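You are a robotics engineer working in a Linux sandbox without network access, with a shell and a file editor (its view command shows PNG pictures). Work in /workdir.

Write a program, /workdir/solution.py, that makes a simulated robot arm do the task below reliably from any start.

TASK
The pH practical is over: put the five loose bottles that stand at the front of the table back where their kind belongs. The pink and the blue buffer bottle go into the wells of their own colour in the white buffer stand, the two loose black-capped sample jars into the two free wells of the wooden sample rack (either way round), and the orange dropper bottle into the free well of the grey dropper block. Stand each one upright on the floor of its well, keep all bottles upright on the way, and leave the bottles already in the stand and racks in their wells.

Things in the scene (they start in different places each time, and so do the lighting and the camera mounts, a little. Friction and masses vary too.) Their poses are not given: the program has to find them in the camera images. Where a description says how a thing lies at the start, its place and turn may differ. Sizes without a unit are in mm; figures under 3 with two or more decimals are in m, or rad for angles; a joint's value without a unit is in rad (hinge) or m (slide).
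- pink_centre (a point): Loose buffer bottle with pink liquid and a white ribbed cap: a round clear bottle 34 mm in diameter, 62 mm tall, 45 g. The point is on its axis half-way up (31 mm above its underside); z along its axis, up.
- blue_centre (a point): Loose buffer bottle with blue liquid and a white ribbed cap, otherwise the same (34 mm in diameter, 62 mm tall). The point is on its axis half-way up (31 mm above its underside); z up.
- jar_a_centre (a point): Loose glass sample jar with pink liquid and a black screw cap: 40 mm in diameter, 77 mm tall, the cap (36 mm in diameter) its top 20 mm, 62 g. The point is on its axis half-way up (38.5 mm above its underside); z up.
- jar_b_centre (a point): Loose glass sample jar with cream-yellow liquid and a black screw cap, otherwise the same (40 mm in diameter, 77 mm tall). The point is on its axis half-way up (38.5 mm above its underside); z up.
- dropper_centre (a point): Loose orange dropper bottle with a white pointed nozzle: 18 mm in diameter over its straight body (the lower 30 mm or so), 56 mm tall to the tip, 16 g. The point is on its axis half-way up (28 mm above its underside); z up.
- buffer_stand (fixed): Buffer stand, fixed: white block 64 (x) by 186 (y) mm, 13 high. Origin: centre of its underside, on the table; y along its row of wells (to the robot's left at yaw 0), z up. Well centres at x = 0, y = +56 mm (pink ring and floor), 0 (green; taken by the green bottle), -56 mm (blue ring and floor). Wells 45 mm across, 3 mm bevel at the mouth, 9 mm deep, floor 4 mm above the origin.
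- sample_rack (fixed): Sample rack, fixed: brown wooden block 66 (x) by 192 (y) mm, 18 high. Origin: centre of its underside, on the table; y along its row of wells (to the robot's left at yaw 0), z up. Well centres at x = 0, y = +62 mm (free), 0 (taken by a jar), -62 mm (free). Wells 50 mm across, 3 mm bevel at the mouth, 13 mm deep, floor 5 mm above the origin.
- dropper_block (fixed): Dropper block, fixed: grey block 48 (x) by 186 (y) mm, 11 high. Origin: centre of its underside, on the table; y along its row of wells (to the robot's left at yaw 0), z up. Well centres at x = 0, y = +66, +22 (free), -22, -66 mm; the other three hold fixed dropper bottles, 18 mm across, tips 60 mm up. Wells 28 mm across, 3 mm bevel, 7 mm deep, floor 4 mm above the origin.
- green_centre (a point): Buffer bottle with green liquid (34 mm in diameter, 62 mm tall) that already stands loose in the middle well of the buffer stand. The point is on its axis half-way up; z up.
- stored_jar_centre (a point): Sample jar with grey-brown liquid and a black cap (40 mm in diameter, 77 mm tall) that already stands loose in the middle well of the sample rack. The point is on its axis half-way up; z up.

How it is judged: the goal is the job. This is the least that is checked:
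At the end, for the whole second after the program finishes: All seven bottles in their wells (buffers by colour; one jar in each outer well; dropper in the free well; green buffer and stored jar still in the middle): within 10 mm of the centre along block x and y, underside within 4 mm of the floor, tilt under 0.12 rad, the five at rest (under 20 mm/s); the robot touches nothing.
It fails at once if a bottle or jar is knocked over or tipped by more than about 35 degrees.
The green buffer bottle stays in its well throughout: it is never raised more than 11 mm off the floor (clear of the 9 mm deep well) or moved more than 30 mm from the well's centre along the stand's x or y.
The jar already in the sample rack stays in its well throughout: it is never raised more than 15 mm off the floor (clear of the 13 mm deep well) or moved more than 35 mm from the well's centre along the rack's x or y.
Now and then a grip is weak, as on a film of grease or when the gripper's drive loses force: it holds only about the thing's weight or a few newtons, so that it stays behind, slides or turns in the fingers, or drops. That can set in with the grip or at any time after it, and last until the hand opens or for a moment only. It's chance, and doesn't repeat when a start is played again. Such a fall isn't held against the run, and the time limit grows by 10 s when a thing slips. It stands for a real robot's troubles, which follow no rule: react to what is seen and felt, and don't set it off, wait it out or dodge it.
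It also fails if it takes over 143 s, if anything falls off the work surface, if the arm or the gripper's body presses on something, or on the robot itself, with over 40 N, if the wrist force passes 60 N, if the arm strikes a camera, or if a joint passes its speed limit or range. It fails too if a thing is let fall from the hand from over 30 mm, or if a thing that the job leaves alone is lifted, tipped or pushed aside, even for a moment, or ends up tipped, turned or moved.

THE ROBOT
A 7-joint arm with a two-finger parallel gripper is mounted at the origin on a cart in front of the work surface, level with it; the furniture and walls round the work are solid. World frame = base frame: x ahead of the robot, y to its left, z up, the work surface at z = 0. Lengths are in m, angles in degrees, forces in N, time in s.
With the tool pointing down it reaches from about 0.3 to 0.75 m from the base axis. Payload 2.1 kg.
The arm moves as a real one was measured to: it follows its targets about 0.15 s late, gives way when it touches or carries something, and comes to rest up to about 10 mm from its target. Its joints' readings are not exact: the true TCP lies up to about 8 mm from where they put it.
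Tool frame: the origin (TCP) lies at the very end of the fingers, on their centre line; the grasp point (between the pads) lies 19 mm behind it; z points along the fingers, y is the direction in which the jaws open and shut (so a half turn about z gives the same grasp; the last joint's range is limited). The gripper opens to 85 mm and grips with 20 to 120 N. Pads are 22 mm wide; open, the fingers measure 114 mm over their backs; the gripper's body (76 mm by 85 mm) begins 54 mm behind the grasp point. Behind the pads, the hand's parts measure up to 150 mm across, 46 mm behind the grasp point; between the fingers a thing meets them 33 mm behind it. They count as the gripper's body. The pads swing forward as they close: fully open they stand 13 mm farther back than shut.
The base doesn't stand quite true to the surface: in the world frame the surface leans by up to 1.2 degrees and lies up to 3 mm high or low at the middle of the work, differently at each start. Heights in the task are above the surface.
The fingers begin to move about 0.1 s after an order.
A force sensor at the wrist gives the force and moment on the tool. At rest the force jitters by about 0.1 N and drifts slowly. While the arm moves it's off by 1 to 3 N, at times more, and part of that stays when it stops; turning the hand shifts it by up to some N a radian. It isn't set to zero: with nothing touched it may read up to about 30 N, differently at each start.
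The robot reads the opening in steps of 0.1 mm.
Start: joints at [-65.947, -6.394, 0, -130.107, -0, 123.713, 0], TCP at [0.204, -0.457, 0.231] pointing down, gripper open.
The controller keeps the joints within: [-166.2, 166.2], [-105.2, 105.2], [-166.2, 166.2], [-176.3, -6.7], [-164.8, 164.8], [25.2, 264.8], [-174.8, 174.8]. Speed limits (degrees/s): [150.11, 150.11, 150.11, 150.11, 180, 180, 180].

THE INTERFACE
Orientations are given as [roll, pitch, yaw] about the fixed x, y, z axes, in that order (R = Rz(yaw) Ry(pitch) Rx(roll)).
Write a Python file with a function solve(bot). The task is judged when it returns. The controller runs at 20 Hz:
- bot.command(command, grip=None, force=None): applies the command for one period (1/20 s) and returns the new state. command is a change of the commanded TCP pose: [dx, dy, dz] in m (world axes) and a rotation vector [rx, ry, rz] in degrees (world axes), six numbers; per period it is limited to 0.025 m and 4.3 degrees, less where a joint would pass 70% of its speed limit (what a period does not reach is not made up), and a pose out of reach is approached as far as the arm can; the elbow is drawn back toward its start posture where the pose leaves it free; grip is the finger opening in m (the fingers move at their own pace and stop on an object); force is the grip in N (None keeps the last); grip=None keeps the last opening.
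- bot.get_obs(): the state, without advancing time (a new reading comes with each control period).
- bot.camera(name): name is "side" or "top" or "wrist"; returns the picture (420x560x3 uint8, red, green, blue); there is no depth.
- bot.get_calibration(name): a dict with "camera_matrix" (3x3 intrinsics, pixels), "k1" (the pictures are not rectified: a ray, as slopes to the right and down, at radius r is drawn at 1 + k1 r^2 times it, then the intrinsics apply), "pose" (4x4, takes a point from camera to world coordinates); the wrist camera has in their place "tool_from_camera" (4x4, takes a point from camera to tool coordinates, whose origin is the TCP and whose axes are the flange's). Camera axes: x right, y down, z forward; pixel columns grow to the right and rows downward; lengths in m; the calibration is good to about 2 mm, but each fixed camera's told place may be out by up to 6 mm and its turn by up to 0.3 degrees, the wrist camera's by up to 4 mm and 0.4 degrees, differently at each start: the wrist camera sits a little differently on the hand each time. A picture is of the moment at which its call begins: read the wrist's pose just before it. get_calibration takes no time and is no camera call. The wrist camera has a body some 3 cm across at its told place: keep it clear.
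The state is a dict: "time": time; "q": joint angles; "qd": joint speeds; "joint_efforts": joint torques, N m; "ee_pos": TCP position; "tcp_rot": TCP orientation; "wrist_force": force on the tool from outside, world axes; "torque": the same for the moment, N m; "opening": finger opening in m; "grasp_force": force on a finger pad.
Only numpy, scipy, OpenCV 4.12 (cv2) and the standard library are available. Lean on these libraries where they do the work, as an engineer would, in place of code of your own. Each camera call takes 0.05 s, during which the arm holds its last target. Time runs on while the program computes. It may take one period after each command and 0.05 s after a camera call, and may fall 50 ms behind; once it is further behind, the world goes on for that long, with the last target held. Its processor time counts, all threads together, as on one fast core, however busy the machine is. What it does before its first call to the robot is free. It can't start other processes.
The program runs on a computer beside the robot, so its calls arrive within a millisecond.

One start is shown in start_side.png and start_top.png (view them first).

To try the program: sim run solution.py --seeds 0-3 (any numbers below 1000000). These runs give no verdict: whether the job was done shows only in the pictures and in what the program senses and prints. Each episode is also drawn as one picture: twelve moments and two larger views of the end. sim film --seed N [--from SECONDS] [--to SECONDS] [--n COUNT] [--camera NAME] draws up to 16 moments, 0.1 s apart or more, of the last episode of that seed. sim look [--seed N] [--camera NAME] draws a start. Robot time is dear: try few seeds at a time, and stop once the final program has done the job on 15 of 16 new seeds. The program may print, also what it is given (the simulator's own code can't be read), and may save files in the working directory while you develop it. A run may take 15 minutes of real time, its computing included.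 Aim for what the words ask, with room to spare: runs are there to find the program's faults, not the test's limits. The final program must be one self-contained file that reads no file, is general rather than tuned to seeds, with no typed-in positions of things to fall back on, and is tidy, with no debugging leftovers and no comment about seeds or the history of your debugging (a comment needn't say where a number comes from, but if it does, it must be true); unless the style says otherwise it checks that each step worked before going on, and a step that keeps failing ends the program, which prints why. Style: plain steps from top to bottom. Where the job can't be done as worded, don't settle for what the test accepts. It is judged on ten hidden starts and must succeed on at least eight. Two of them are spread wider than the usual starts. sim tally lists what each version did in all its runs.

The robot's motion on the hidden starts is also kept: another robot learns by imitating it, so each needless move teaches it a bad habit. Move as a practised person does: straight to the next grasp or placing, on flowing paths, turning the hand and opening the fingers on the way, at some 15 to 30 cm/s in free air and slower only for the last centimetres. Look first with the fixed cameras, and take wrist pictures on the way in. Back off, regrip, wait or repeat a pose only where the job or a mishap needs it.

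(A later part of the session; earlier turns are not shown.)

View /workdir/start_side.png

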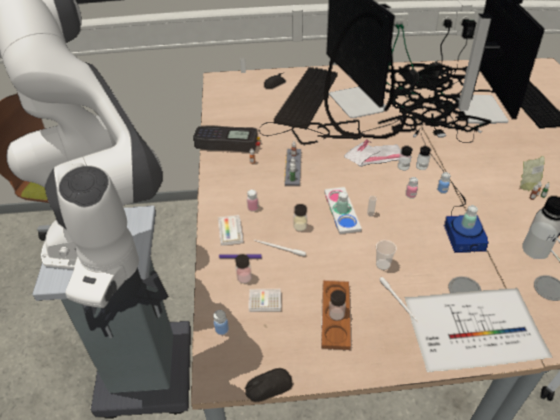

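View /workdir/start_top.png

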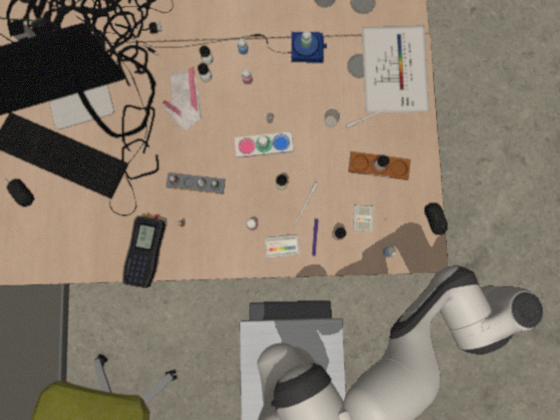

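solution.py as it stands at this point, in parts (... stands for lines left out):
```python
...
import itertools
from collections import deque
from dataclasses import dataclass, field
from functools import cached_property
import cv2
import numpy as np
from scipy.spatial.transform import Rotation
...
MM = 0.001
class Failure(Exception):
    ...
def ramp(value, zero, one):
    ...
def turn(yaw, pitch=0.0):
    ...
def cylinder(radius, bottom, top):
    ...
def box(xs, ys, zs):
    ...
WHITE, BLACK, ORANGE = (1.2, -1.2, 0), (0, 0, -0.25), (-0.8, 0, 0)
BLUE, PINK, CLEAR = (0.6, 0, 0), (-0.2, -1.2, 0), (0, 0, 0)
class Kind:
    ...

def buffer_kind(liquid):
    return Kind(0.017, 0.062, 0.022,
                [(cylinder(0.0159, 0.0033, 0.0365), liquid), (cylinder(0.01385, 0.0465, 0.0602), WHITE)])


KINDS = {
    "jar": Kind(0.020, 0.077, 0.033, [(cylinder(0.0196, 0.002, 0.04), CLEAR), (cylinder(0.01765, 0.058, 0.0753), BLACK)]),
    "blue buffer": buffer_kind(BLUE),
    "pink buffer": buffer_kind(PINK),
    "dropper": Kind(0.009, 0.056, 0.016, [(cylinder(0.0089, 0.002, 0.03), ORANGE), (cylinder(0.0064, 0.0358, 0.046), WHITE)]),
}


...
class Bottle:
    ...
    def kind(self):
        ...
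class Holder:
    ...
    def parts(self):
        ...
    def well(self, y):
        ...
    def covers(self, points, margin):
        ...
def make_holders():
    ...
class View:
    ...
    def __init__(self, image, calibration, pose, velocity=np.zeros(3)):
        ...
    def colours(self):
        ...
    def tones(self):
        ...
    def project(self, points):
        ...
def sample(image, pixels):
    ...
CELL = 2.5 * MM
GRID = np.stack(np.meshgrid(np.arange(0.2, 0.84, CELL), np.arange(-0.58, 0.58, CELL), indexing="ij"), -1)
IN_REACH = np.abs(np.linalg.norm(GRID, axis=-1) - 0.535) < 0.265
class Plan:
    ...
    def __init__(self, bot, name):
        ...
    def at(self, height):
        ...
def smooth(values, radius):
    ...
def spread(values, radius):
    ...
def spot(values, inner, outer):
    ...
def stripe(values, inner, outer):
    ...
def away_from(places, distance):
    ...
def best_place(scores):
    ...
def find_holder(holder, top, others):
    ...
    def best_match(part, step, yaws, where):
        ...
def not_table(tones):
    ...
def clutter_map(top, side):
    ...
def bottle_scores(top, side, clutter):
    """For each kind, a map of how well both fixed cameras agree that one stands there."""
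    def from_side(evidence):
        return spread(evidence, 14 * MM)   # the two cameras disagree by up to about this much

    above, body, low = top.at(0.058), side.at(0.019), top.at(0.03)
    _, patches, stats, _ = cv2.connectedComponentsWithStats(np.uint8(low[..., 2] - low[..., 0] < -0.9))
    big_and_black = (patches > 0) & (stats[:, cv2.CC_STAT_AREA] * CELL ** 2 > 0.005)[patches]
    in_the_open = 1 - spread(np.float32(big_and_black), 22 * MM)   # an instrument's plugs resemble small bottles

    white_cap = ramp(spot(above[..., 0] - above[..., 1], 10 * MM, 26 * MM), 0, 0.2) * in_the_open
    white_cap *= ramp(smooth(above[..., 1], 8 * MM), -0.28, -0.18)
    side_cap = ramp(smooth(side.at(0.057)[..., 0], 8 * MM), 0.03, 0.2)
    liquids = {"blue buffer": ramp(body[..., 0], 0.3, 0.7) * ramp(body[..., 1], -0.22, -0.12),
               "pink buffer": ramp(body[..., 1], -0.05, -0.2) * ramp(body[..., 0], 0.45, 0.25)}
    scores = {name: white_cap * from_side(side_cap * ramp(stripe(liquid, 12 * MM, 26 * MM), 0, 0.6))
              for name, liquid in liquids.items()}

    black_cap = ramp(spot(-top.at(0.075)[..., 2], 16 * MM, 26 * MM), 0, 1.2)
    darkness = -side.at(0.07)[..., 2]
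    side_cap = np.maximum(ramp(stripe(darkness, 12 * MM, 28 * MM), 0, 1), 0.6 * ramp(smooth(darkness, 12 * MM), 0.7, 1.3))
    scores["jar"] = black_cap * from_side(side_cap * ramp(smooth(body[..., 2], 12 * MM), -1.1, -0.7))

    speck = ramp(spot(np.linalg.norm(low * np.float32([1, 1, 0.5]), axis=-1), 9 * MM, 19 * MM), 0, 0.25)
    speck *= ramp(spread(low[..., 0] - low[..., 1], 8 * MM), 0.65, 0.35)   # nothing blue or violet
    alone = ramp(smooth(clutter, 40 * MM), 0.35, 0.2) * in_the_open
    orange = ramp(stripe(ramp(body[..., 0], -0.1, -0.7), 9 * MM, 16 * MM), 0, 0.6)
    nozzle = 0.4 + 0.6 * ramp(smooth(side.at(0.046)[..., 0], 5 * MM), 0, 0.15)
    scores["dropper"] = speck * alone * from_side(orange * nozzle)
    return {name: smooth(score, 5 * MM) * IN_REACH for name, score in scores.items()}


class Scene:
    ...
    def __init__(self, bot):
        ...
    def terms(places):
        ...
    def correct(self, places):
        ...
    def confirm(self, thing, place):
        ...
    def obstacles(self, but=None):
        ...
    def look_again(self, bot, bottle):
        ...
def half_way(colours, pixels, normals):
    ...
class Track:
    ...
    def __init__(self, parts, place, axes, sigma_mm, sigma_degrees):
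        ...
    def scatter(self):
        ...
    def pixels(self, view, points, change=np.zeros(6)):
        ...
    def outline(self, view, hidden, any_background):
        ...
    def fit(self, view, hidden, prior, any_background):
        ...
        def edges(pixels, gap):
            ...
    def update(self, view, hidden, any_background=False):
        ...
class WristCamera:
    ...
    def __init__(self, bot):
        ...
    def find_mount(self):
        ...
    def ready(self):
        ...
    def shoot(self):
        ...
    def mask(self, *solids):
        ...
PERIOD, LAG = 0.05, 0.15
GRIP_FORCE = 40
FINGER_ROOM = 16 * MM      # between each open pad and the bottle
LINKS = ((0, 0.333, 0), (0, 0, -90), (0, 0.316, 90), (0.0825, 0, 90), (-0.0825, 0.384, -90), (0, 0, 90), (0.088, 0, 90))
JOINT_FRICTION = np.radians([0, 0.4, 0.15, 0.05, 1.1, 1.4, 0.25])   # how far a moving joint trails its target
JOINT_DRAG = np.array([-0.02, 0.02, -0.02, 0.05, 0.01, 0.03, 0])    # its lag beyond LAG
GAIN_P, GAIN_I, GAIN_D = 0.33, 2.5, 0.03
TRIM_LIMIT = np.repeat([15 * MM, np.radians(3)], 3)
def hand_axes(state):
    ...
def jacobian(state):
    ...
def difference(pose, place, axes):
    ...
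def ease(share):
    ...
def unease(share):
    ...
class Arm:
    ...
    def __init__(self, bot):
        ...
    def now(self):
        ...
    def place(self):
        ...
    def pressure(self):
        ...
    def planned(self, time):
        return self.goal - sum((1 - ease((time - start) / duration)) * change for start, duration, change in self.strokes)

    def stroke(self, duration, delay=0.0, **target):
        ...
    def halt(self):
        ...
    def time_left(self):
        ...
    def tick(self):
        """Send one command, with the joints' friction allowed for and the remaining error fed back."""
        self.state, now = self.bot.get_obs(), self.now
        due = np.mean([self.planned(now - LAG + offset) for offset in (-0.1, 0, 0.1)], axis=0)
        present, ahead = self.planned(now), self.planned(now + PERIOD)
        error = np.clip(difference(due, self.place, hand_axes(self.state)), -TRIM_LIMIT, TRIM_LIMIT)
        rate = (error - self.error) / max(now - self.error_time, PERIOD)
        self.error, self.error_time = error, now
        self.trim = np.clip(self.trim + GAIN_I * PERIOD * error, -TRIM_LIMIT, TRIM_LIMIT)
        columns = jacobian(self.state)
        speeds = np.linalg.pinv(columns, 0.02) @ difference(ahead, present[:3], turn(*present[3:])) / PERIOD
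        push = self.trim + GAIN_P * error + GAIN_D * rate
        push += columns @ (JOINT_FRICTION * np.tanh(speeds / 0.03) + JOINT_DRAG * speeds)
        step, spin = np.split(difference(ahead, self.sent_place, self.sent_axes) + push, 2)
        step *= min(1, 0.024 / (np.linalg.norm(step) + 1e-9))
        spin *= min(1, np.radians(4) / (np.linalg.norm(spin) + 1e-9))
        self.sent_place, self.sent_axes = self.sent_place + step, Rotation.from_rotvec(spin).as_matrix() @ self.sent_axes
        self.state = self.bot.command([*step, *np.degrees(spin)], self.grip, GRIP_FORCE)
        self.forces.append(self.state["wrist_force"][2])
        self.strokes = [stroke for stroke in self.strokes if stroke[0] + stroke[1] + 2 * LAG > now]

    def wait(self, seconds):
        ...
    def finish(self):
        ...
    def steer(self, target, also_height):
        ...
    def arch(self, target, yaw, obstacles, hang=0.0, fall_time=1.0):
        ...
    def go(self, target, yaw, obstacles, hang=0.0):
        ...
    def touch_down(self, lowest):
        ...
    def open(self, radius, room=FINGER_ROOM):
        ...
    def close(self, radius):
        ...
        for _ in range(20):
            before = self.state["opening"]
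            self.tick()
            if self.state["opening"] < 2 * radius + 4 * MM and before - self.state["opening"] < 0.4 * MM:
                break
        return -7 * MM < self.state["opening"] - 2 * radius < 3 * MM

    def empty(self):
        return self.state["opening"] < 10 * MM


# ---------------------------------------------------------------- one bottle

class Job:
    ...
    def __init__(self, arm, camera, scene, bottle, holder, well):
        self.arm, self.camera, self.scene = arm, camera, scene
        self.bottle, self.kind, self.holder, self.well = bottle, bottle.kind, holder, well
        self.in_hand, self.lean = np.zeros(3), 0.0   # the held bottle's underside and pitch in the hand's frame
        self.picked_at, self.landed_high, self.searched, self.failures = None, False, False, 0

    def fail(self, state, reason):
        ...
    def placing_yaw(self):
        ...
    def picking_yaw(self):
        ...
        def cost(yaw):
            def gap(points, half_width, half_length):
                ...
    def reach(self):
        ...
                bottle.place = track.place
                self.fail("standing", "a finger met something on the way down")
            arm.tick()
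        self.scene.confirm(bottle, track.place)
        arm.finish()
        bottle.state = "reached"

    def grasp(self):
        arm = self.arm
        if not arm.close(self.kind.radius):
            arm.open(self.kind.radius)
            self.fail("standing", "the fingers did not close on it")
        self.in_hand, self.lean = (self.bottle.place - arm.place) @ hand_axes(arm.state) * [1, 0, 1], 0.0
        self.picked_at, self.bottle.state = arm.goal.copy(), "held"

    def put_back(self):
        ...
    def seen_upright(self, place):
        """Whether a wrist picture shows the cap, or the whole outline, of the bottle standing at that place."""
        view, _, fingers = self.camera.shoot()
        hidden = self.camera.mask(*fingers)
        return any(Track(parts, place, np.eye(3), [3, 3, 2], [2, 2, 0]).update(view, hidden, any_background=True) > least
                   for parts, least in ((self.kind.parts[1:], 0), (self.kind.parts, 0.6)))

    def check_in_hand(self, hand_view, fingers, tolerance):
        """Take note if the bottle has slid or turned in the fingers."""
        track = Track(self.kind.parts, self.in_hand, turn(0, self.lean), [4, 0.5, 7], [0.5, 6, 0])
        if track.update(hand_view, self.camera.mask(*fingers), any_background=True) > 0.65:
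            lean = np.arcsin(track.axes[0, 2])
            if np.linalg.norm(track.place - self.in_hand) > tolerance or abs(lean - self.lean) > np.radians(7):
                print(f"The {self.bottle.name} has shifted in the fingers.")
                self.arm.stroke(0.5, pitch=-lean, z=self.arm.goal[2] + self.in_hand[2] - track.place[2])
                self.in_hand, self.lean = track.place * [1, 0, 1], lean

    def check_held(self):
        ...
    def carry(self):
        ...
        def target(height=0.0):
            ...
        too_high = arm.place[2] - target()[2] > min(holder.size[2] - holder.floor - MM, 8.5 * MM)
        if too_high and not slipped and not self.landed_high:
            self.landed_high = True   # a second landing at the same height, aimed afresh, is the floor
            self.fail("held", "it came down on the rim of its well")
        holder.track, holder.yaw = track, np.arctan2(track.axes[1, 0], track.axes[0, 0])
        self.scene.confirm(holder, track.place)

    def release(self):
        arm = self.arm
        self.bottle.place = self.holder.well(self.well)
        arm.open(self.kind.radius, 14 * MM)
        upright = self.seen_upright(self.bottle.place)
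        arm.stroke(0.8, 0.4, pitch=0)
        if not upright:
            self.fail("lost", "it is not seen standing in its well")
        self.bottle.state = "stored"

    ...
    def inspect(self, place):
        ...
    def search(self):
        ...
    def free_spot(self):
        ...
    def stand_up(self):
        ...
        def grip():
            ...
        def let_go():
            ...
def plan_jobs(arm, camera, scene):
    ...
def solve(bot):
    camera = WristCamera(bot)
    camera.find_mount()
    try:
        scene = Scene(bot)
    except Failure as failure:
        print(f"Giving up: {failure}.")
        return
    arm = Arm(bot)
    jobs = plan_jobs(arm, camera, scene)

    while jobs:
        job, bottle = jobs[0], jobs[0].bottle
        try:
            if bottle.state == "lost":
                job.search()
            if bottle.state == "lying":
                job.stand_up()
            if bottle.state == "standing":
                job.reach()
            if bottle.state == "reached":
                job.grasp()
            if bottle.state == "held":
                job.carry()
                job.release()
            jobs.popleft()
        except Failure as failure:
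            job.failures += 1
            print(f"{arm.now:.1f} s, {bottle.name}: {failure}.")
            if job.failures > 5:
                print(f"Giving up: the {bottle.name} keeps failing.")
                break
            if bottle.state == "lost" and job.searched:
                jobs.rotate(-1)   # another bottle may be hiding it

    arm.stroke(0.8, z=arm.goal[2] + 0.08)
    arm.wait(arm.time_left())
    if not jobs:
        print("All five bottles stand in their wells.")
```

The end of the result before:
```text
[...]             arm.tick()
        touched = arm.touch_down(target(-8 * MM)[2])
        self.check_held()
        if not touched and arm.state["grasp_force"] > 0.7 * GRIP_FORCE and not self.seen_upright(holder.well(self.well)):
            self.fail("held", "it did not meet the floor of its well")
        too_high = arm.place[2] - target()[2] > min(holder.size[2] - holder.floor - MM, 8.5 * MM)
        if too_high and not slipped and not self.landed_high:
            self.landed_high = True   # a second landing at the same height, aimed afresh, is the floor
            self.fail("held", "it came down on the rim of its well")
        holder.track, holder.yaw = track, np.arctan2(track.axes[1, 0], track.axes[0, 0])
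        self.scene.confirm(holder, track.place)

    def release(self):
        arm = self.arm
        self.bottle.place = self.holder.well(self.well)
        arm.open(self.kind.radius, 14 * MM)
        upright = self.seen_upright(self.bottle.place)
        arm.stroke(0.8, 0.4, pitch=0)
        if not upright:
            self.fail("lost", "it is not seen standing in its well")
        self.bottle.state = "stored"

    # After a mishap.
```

```bash
cd /workdir; python3 - <<'E'
s=open('solution.py').read()
def rep(a,b):
    global s
    assert s.count(a)==1,a
    s=s.replace(a,b)
a=s.index("    def check_in_hand"); b=s.index("    def release")
s=s[:a]+'''    def check_in_hand(self, hand_view, fingers):
        """Take note if the bottle has slid or turned in the fingers."""
        track = Track(self.kind.parts, self.in_hand, turn(0, self.lean), [4, 0.5, 7], [0.5, 6, 0])
        if track.update(hand_view, self.camera.mask(*fingers), any_background=True) > 0.65:
            lean, shift = np.arcsin(track.axes[0, 2]), np.linalg.norm(track.place - self.in_hand)
            if shift > (4 if self.slipped else 9) * MM or abs(lean - self.lean) > np.radians(7):
                print(f"The {self.bottle.name} has shifted in the fingers.")
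                self.arm.stroke(0.5, pitch=-lean, z=self.arm.goal[2] + self.in_hand[2] - track.place[2])
                self.in_hand, self.lean = track.place * [1, 0, 1], lean

    def check_held(self):
        if self.arm.empty():
            self.arm.halt()
            self.fail("lost", "it slid out of the fingers")

    def over_well(self, height=0.0):
        """Where the TCP is when the held bottle is that high above the floor of its well."""
        floor = self.track.place + self.track.axes @ [0, self.well, self.holder.floor + height]
        return floor - turn(self.placing_yaw(), -self.lean) @ self.in_hand

    def carry(self):
        """Take the bottle over its well and start it down, watching both on the way in."""
        arm, camera, bottle, holder, kind = self.arm, self.camera, self.bottle, self.holder, self.kind
        self.track = holder.track or Track(holder.parts, holder.place, turn(holder.yaw), [8, 8, 4], [0.7, 0.7, 2])
        self.track.fits, holder.track = 0, None
        width, falling = arm.state["opening"], False
        obstacles = self.scene.obstacles(but=bottle)
        leave, clear = arm.arch(self.over_well(), self.placing_yaw(), obstacles, -self.in_hand[2], 1.1)
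        while not falling or arm.place[2] > self.over_well(0.03)[2]:
            # Feel the grip.
            weak = arm.weak() or arm.state["opening"] < width - 2.5 * MM
            self.slipped |= weak
            if weak and self.picked_at is not None and arm.place[2] < self.picked_at[2] + 0.012:
                self.put_back()
            if arm.now > leave:
                self.picked_at = None
                if not weak:   # where it would land if it fell now
                    bottle.place = np.append(arm.planned(arm.now)[:2], bottle.place[2])
            self.check_held()

            # Look at the bottle and the holder, and aim afresh.
            way = self.over_well() - arm.place
            distance, low = np.linalg.norm(way[:2]), way[2] > -0.04
            if self.slipped and falling and arm.pressure > 6 and distance < 8 * MM:
                return   # it has slid down in the fingers and so has landed early
            if arm.now > leave and (distance < 0.12 or weak) and not low and camera.ready():
                view, hand_view, fingers = camera.shoot()
                self.check_in_hand(hand_view, fingers)
                body = cylinder(kind.radius + 2 * MM, 0, kind.height) @ turn(0, self.lean).T + self.in_hand
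                if distance < 0.12:
                    self.track.update(view, camera.mask(*fingers, body))
                    arm.steer(self.over_well(3 * MM), falling)

            # Go down once the way is clear and the holder has been seen.
            if not falling and arm.now >= clear and self.track.fits:
                arm.stroke(1.1, z=self.over_well(3 * MM)[2])
                falling = True
            if not falling and arm.now > clear + 1.5:
                self.fail("held", f"the {holder.name} is not where it was expected")
            if falling and (arm.pressure > 8 or (low and self.track.fits < 2)):
                arm.halt()
                self.fail("held", f"it did not find its way into the {holder.name}")
            arm.tick()

    def set_down(self):
        """Lower the bottle until it stands on the floor of its well."""
        arm, holder, track = self.arm, self.holder, self.track
        touched = arm.touch_down(self.over_well(-8 * MM)[2])
        self.check_held()
        if not (touched or arm.weak() or self.seen_upright(holder.well(self.well))):
            self.fail("held", "it did not meet the floor of its well")
        too_high = arm.place[2] > self.over_well(min(holder.size[2] - holder.floor - MM, 8.5 * MM))[2]
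        if too_high and not self.slipped and not self.landed_high:
            self.landed_high = True   # a second high landing, aimed afresh, is taken to be on the floor
            self.fail("held", "it came down on the rim of its well")
        holder.track, holder.yaw = track, np.arctan2(track.axes[1, 0], track.axes[0, 0])
        self.scene.confirm(holder, track.place)

'''+s[b:]
rep('''    def empty(self):''','''    def weak(self):
        return self.state["grasp_force"] < 0.7 * GRIP_FORCE

    def empty(self):''')
rep('''        self.picked_at, self.landed_high, self.searched, self.failures = None, False, False, 0
''','''        self.picked_at, self.track, self.failures = None, None, 0
        self.slipped = self.landed_high = self.searched = False
''')
rep('''        self.picked_at, self.bottle.state = arm.goal.copy(), "held"''','''        self.picked_at, self.slipped, self.bottle.state = arm.goal.copy(), False, "held"''')
rep('''                job.carry()
''','''                job.carry()
                job.set_down()
''')
rep('''    def release(self):
''','''    def release(self):
        """Let go, and check that the bottle stays standing."""
''')
rep('''    def grasp(self):
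''','''    def grasp(self):
        """Close the fingers on the bottle and note where it is in the hand."""
''')
rep("# the two cameras disagree by up to about this much","# the two cameras do not quite agree on places")
rep('''        return any(Track(parts, place, np.eye(3), [3, 3, 2], [2, 2, 0]).update(view, hidden, any_background=True) > least
                   for parts, least in ((self.kind.parts[1:], 0), (self.kind.parts, 0.6)))
''','''        cap, whole = (Track(parts, place, np.eye(3), [3, 3, 2], [2, 2, 0])
                      for parts in (self.kind.parts[1:], self.kind.parts))
        return cap.update(view, hidden, any_background=True) > 0 or whole.update(view, hidden, any_background=True) > 0.6
'''.replace("        return cap.update(view, hidden, any_background=True) > 0 or whole.update(view, hidden, any_background=True) > 0.6","        return (cap.update(view, hidden, any_background=True) > 0\n                or whole.update(view, hidden, any_background=True) > 0.6)"))
rep('''0.033, [(cylinder(0.0196''','''0.033,
                [(cylinder(0.0196''')
rep('''0.016, [(cylinder(0.0089''','''0.016,
                    [(cylinder(0.0089''')
rep('''28 * MM), 0, 1), 0.6 * ramp(''','''28 * MM), 0, 1),
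                          0.6 * ramp(''')
rep('''        return self.goal - sum((1 - ease((time - start) / duration)) * change for start''','''        return self.goal - sum((1 - ease((time - start) / duration)) * change
                               for start''')
rep('''        self.sent_place, self.sent_axes = self.sent_place + step, Rotation.from_rotvec(spin).as_matrix() @ self.sent_axes
''','''        self.sent_place = self.sent_place + step
        self.sent_axes = Rotation.from_rotvec(spin).as_matrix() @ self.sent_axes
''')
open('solution.py','w').write(s)
E
awk 'length>120{print NR": "length}' solution.py; sim run solution.py --seeds 300-307 | grep -v printed
```

```text
seed 300: ran (37.08 s, 1.02 s of it while the program computed)
  peaks (forces smoothed over 0.04 s; joint_speed as a share of its limit): {'wrist_N': 8.85, 'joint_speed': 0.45}
    All five bottles stand in their wells.
seed 301: ran (36.3 s, 0.9 s of it while the program computed)
  peaks (forces smoothed over 0.04 s; joint_speed as a share of its limit): {'wrist_N': 8.06, 'joint_speed': 0.39}
    All five bottles stand in their wells.
seed 302: ran (36.08 s, 1.03 s of it while the program computed)
  peaks (forces smoothed over 0.04 s; joint_speed as a share of its limit): {'wrist_N': 10.61, 'joint_speed': 0.42}
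    All five bottles stand in their wells.
seed 303: ran (37.99 s, 0.79 s of it while the program computed)
  peaks (forces smoothed over 0.04 s; joint_speed as a share of its limit): {'wrist_N': 9.18, 'joint_speed': 0.42}
    All five bottles stand in their wells.
seed 304: ran (41.83 s, 0.82 s of it while the program computed)
  peaks (forces smoothed over 0.04 s; joint_speed as a share of its limit): {'wrist_N': 10.65, 'joint_speed': 0.43}
    5.5 s, dropper: the grip went weak.
    29.0 s, blue buffer: the grip went weak.
    All five bottles stand in their wells.
seed 305: ran (37.02 s, 0.92 s of it while the program computed)
  peaks (forces smoothed over 0.04 s; joint_speed as a share of its limit): {'wrist_N': 11.3, 'joint_speed': 0.46}
    All five bottles stand in their wells.
seed 306: ran (34.75 s, 0.85 s of it while the program computed)
  peaks (forces smoothed over 0.04 s; joint_speed as a share of its limit): {'wrist_N': 8.43, 'joint_speed': 0.48}
    All five bottles stand in their wells.
seed 307: ran (39.44 s, 0.89 s of it while the program computed)
  peaks (forces smoothed over 0.04 s; joint_speed as a share of its limit): {'wrist_N': 16.21, 'joint_speed': 0.4}
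    The pink buffer has shifted in the fingers.
    24.9 s, blue buffer: the grip went weak.
    All five bottles stand in their wells.
seed 300 drawn, picture: /workdir/pics/film_139_300.png
seed 301 drawn, picture: /workdir/pics/film_139_301.png
seed 302 drawn, picture: /workdir/pics/film_139_302.png
seed 303 drawn, picture: /workdir/pics/film_139_303.png
seed 304 drawn, picture: /workdir/pics/film_139_304.png
seed 305 drawn, picture: /workdir/pics/film_139_305.png
seed 306 drawn, picture: /workdir/pics/film_139_306.png
seed 307 drawn, picture: /workdir/pics/film_139_307.png
8 run
```

```bash
cd /workdir; sim run solution.py --seeds 308-315 | grep -v -e printed -e drawn; sim tally | tail -14
```

```text
seed 308: ran (35.95 s, 0.85 s of it while the program computed)
  peaks (forces smoothed over 0.04 s; joint_speed as a share of its limit): {'wrist_N': 10.73, 'joint_speed': 0.36}
    All five bottles stand in their wells.
seed 309: ran (37.37 s, 0.57 s of it while the program computed)
  peaks (forces smoothed over 0.04 s; joint_speed as a share of its limit): {'wrist_N': 11.57, 'joint_speed': 0.43}
    All five bottles stand in their wells.
seed 310: ran (38.28 s, 0.92 s of it while the program computed)
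  peaks (forces smoothed over 0.04 s; joint_speed as a share of its limit): {'wrist_N': 10.5, 'joint_speed': 0.4}
    All five bottles stand in their wells.
seed 311: ran (37.25 s, 0.8 s of it while the program computed)
  peaks (forces smoothed over 0.04 s; joint_speed as a share of its limit): {'wrist_N': 10.87, 'joint_speed': 0.39}
    All five bottles stand in their wells.
seed 312: ran (36.22 s, 0.57 s of it while the program computed)
  peaks (forces smoothed over 0.04 s; joint_speed as a share of its limit): {'wrist_N': 8.09, 'joint_speed': 0.45}
    All five bottles stand in their wells.
seed 313: ran (35.63 s, 0.92 s of it while the program computed)
  peaks (forces smoothed over 0.04 s; joint_speed as a share of its limit): {'wrist_N': 10.97, 'joint_speed': 0.4}
    All five bottles stand in their wells.
seed 314: ran (35.92 s, 0.97 s of it while the program computed)
  peaks (forces smoothed over 0.04 s; joint_speed as a share of its limit): {'wrist_N': 9.8, 'joint_speed': 0.4}
    All five bottles stand in their wells.
seed 315: ran (37.63 s, 0.88 s of it while the program computed)
  peaks (forces smoothed over 0.04 s; joint_speed as a share of its limit): {'wrist_N': 8.22, 'joint_speed': 0.4}
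    25.2 s, dropper: the grip went weak.
    All five bottles stand in their wells.
8 run
versions 1-7: 96 runs
version 8, dev/logged.py: 10 runs, on seeds 6-15; peak wrist force 25 N, highest fall 11 mm, largest shift of a thing to be left alone 0 mm
version 9, dev/logged.py: 3 runs, on seeds 14-15,107; peak wrist force 18 N, highest fall 0 mm, largest shift of a thing to be left alone 0 mm
version 10, dev/logged.py: 6 runs, on seeds 100-105; peak wrist force 13 N, highest fall 0 mm, largest shift of a thing to be left alone 0 mm
version 11, dev/logged.py: 1 runs, on seeds 101; peak wrist force 12 N, highest fall 76 mm, largest shift of a thing to be left alone 0 mm
version 12, dev/logged.py: 1 runs, on seeds 102; peak wrist force 10 N, highest fall 60 mm, largest shift of a thing to be left alone 0 mm
version 13, dev/logged.py: 1 runs, on seeds 104; peak wrist force 9 N, highest fall 48 mm, largest shift of a thing to be left alone 0 mm
version 14, dev/logged.py: 1 runs, on seeds 105; peak wrist force 22 N, highest fall 31 mm, largest shift of a thing to be left alone 0 mm
version 15, dev/logged.py: 1 runs, on seeds 105; peak wrist force 30 N, highest fall 31 mm, largest shift of a thing to be left alone 0 mm
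version 16, dev/logged.py: 1 runs, on seeds 125; peak wrist force 11 N, highest fall 18 mm, largest shift of a thing to be left alone 0 mm
version 17, dev/logged.py: 2 runs, on seeds 13,130; peak wrist force 9 N, highest fall 0 mm, largest shift of a thing to be left alone 0 mm
version 18, dev/logged.py: 8 runs, on seeds 200-207; peak wrist force 14 N, highest fall 0 mm, largest shift of a thing to be left alone 0 mm
version 19, solution.py as it stands: 16 runs, on seeds 300-315; peak wrist force 16 N, highest fall 1 mm, largest shift of a thing to be left alone 0 mm
```

```bash
cd /workdir; python3 - <<'E'
import cv2,glob,numpy as np
ims=[]
for s in range(300,316):
    im=cv2.imread(glob.glob(f'pics/film_*_{s}.png')[0])
    w=cv2.resize(im[675:1125,170:450],(249,400));t=cv2.resize(im[780:980,740:1090],(700,400),interpolation=cv2.INTER_CUBIC)
    ims.append(cv2.putText(np.hstack([w,t]),str(s),(5,25),0,.9,(0,255,255),2))
for k in range(2): cv2.imwrite(f'/tmp/f{k}.png',np.vstack([np.hstack(ims[i:i+2]) for i in range(8*k,8*k+8,2)]))
E
```

View /tmp/f0.png

View /tmp/f1.png

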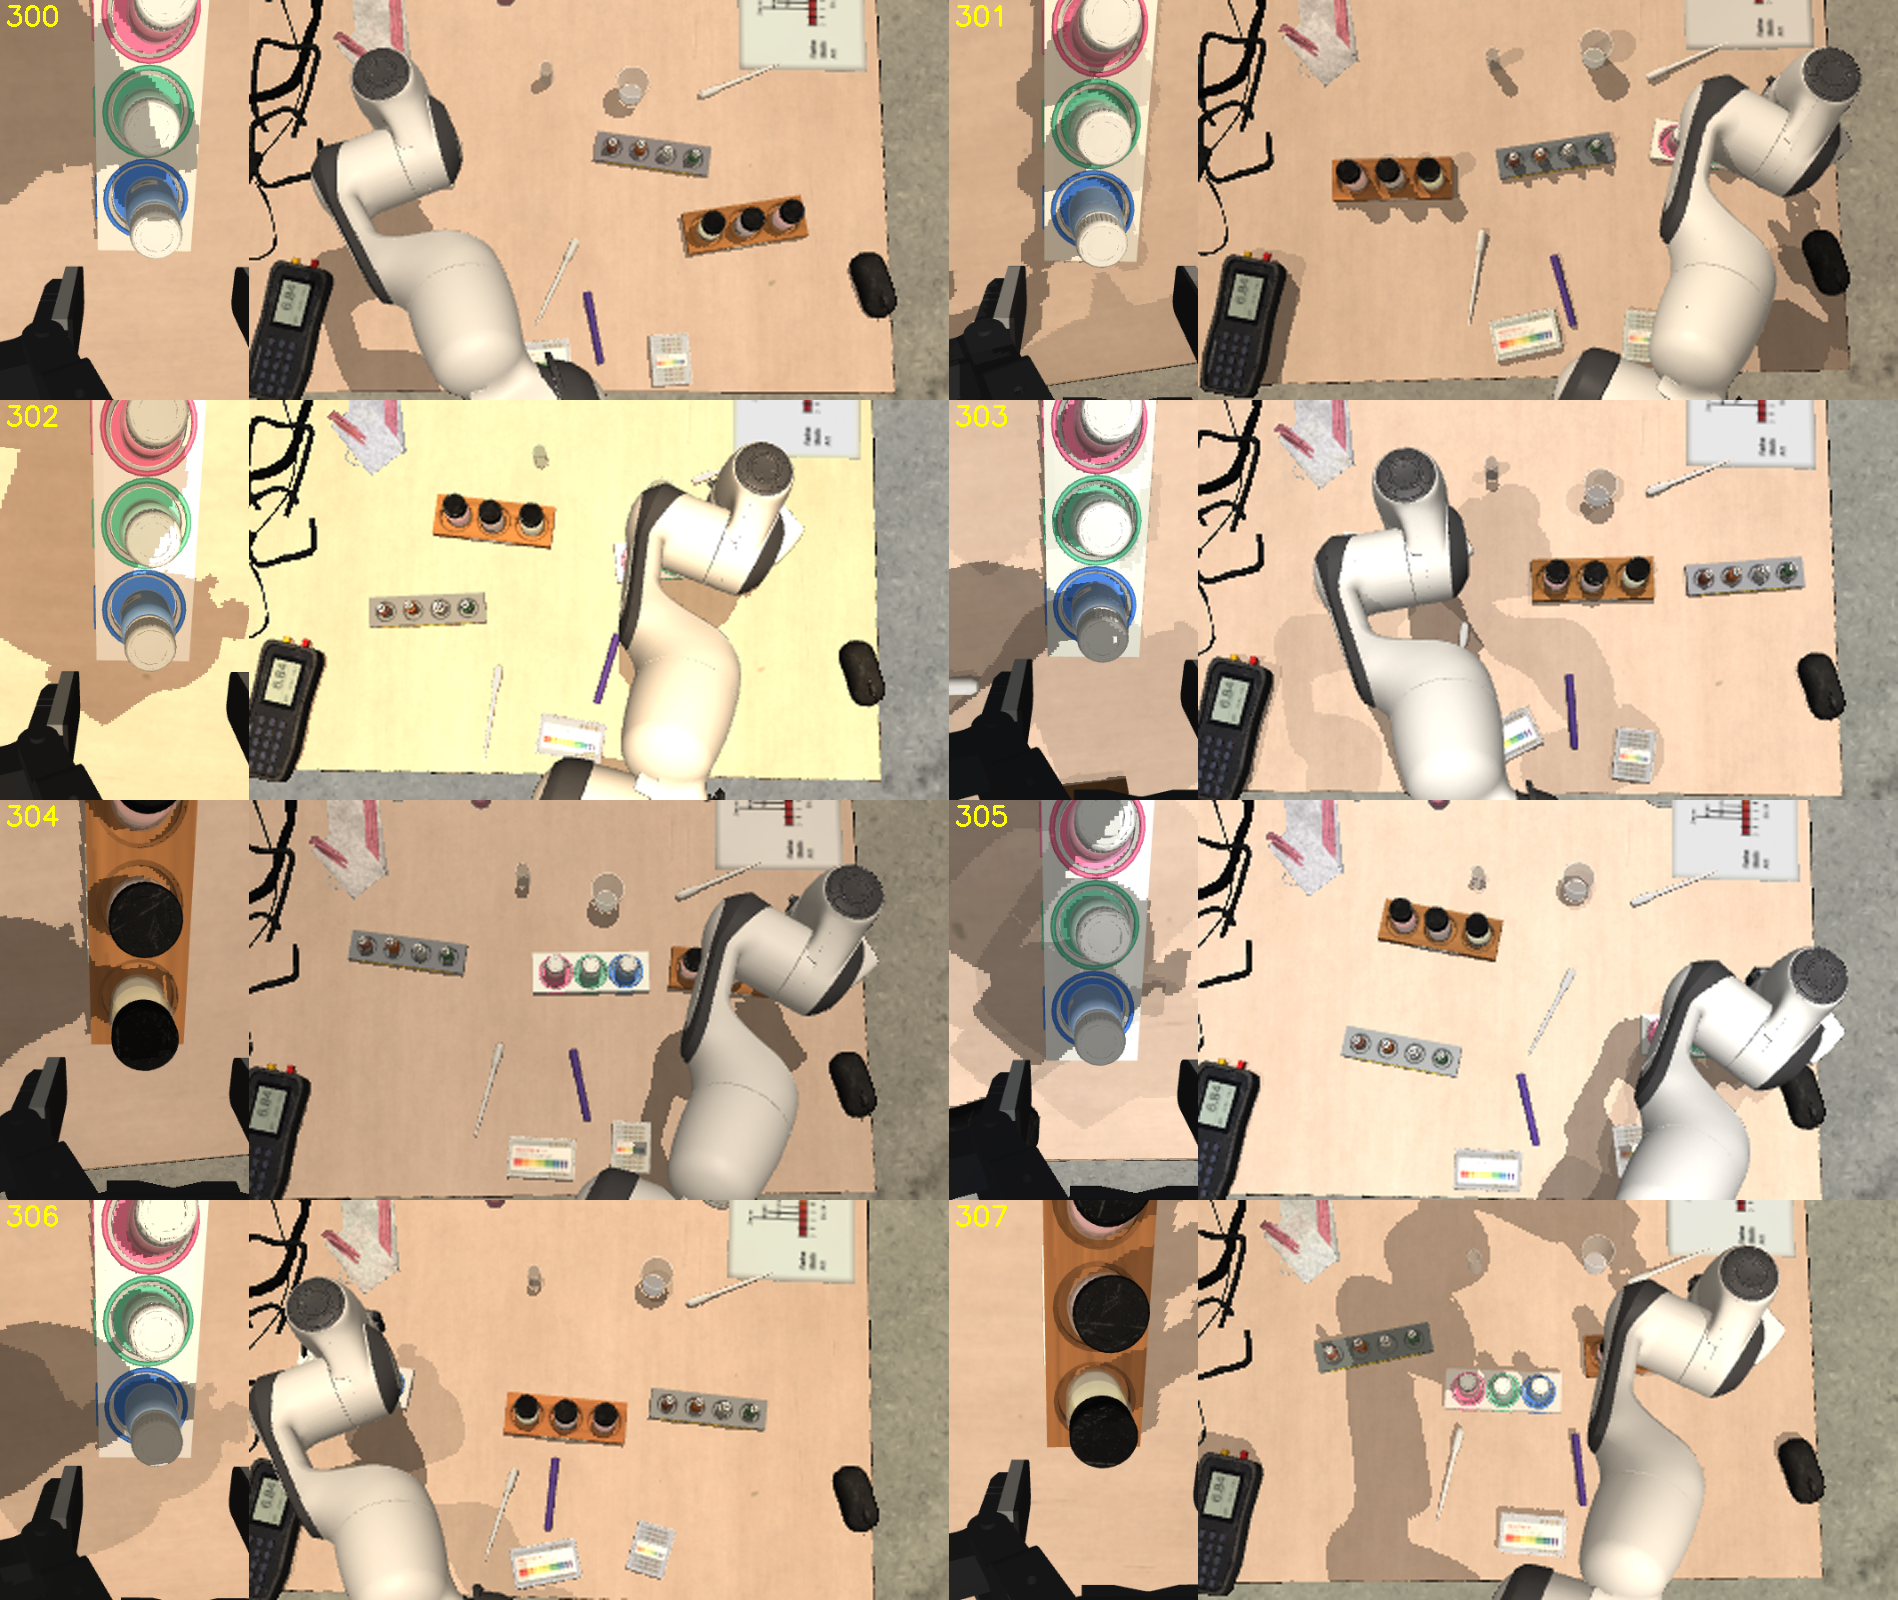

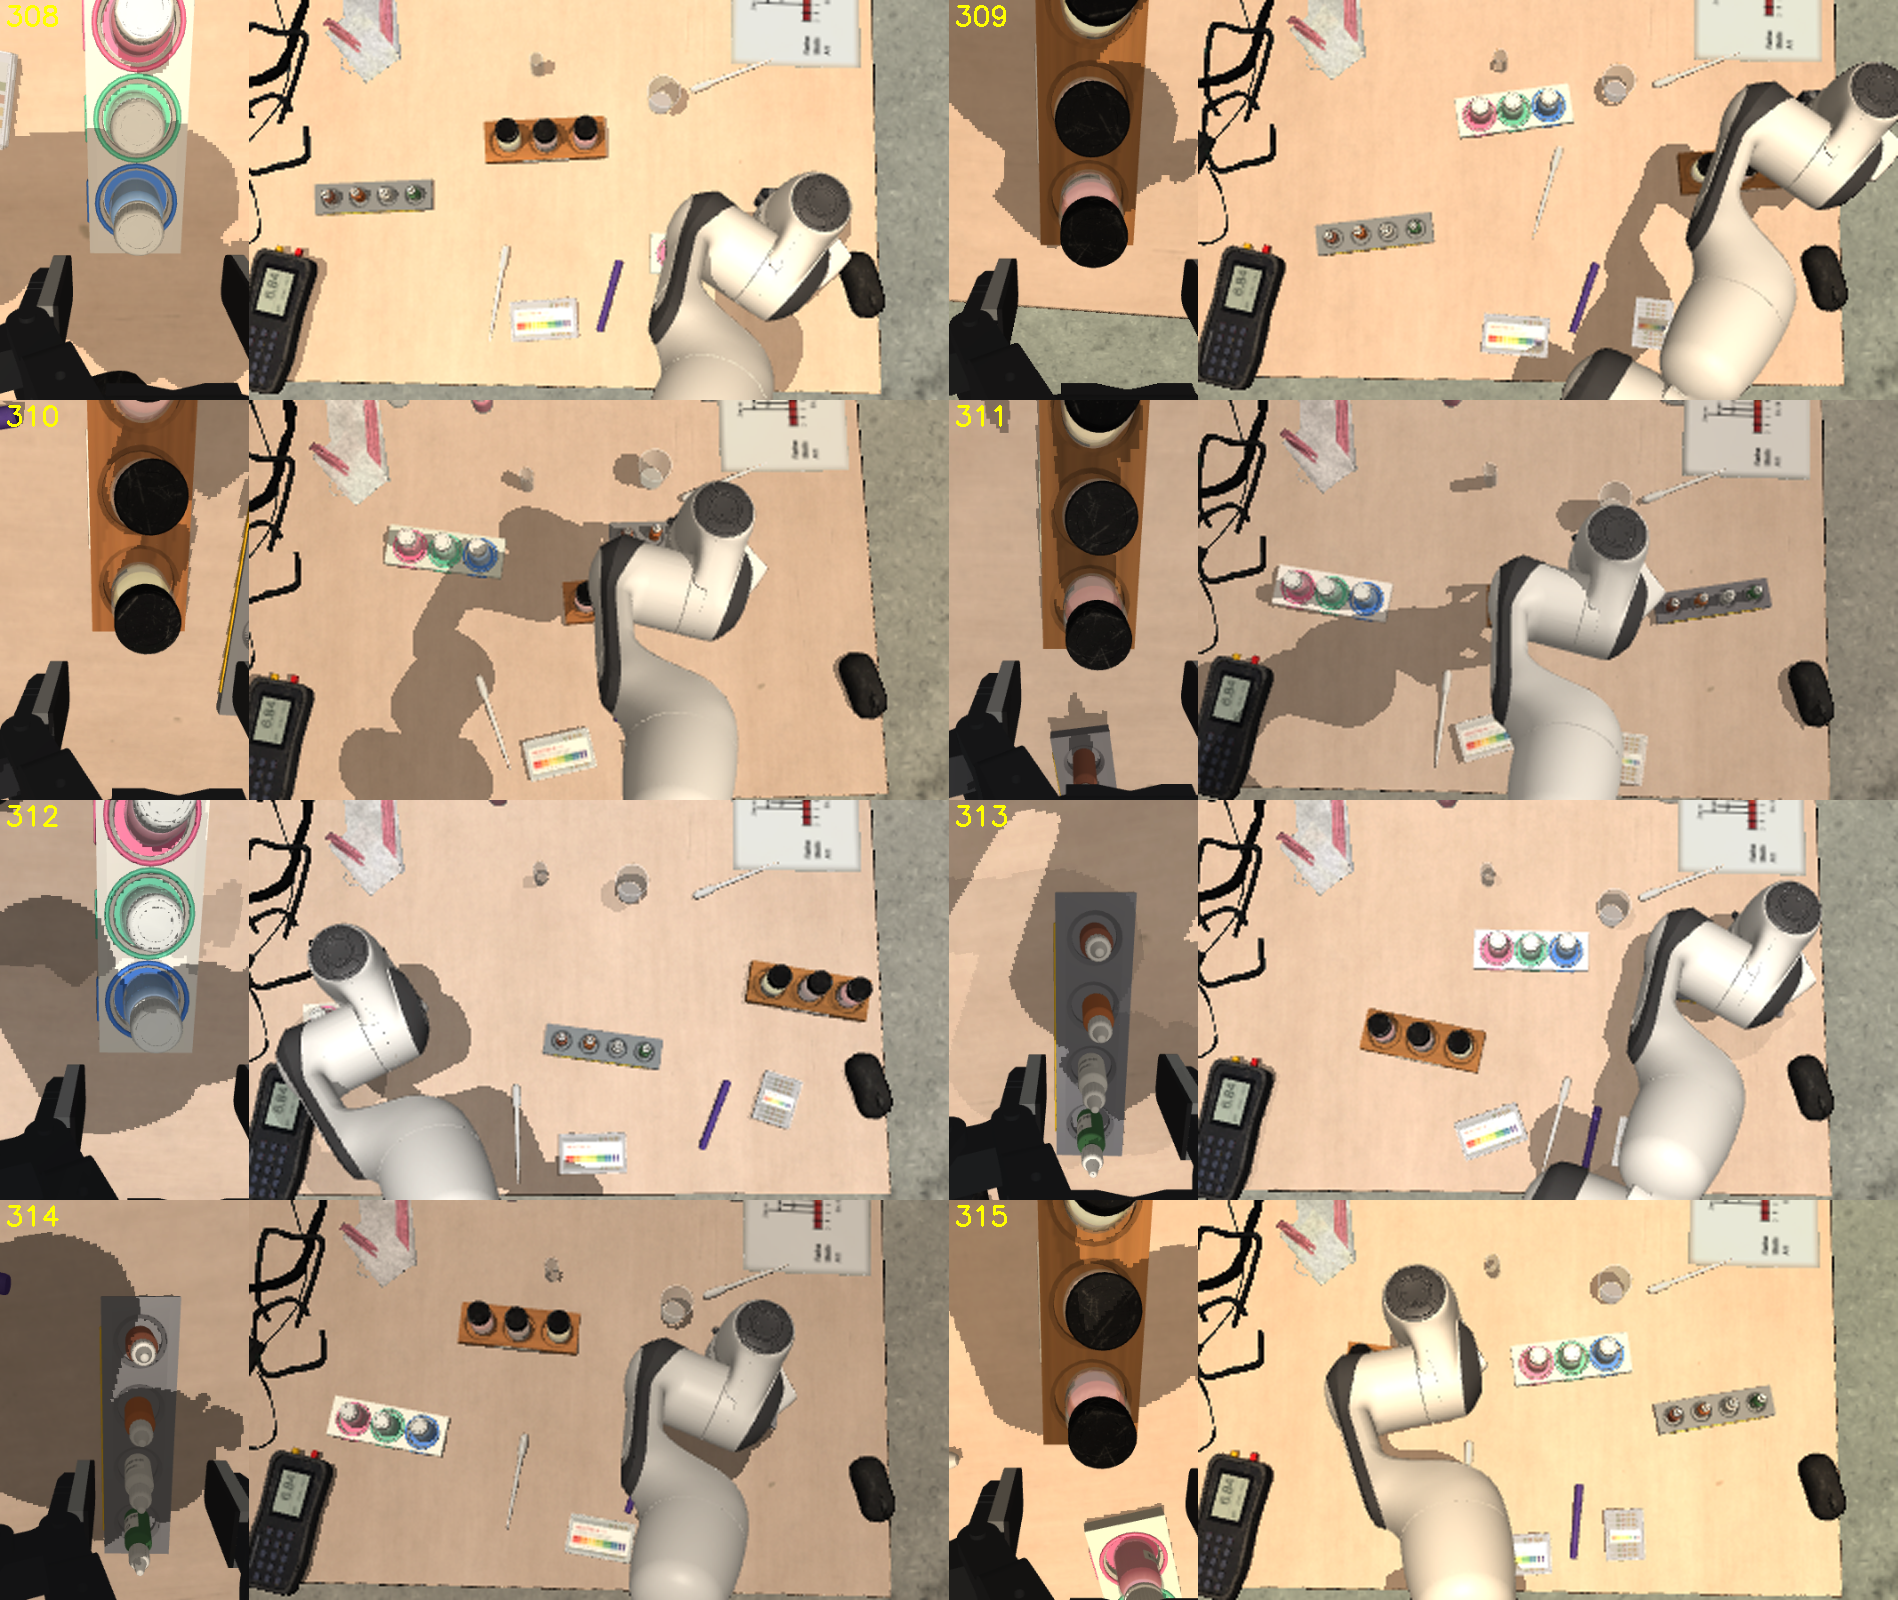

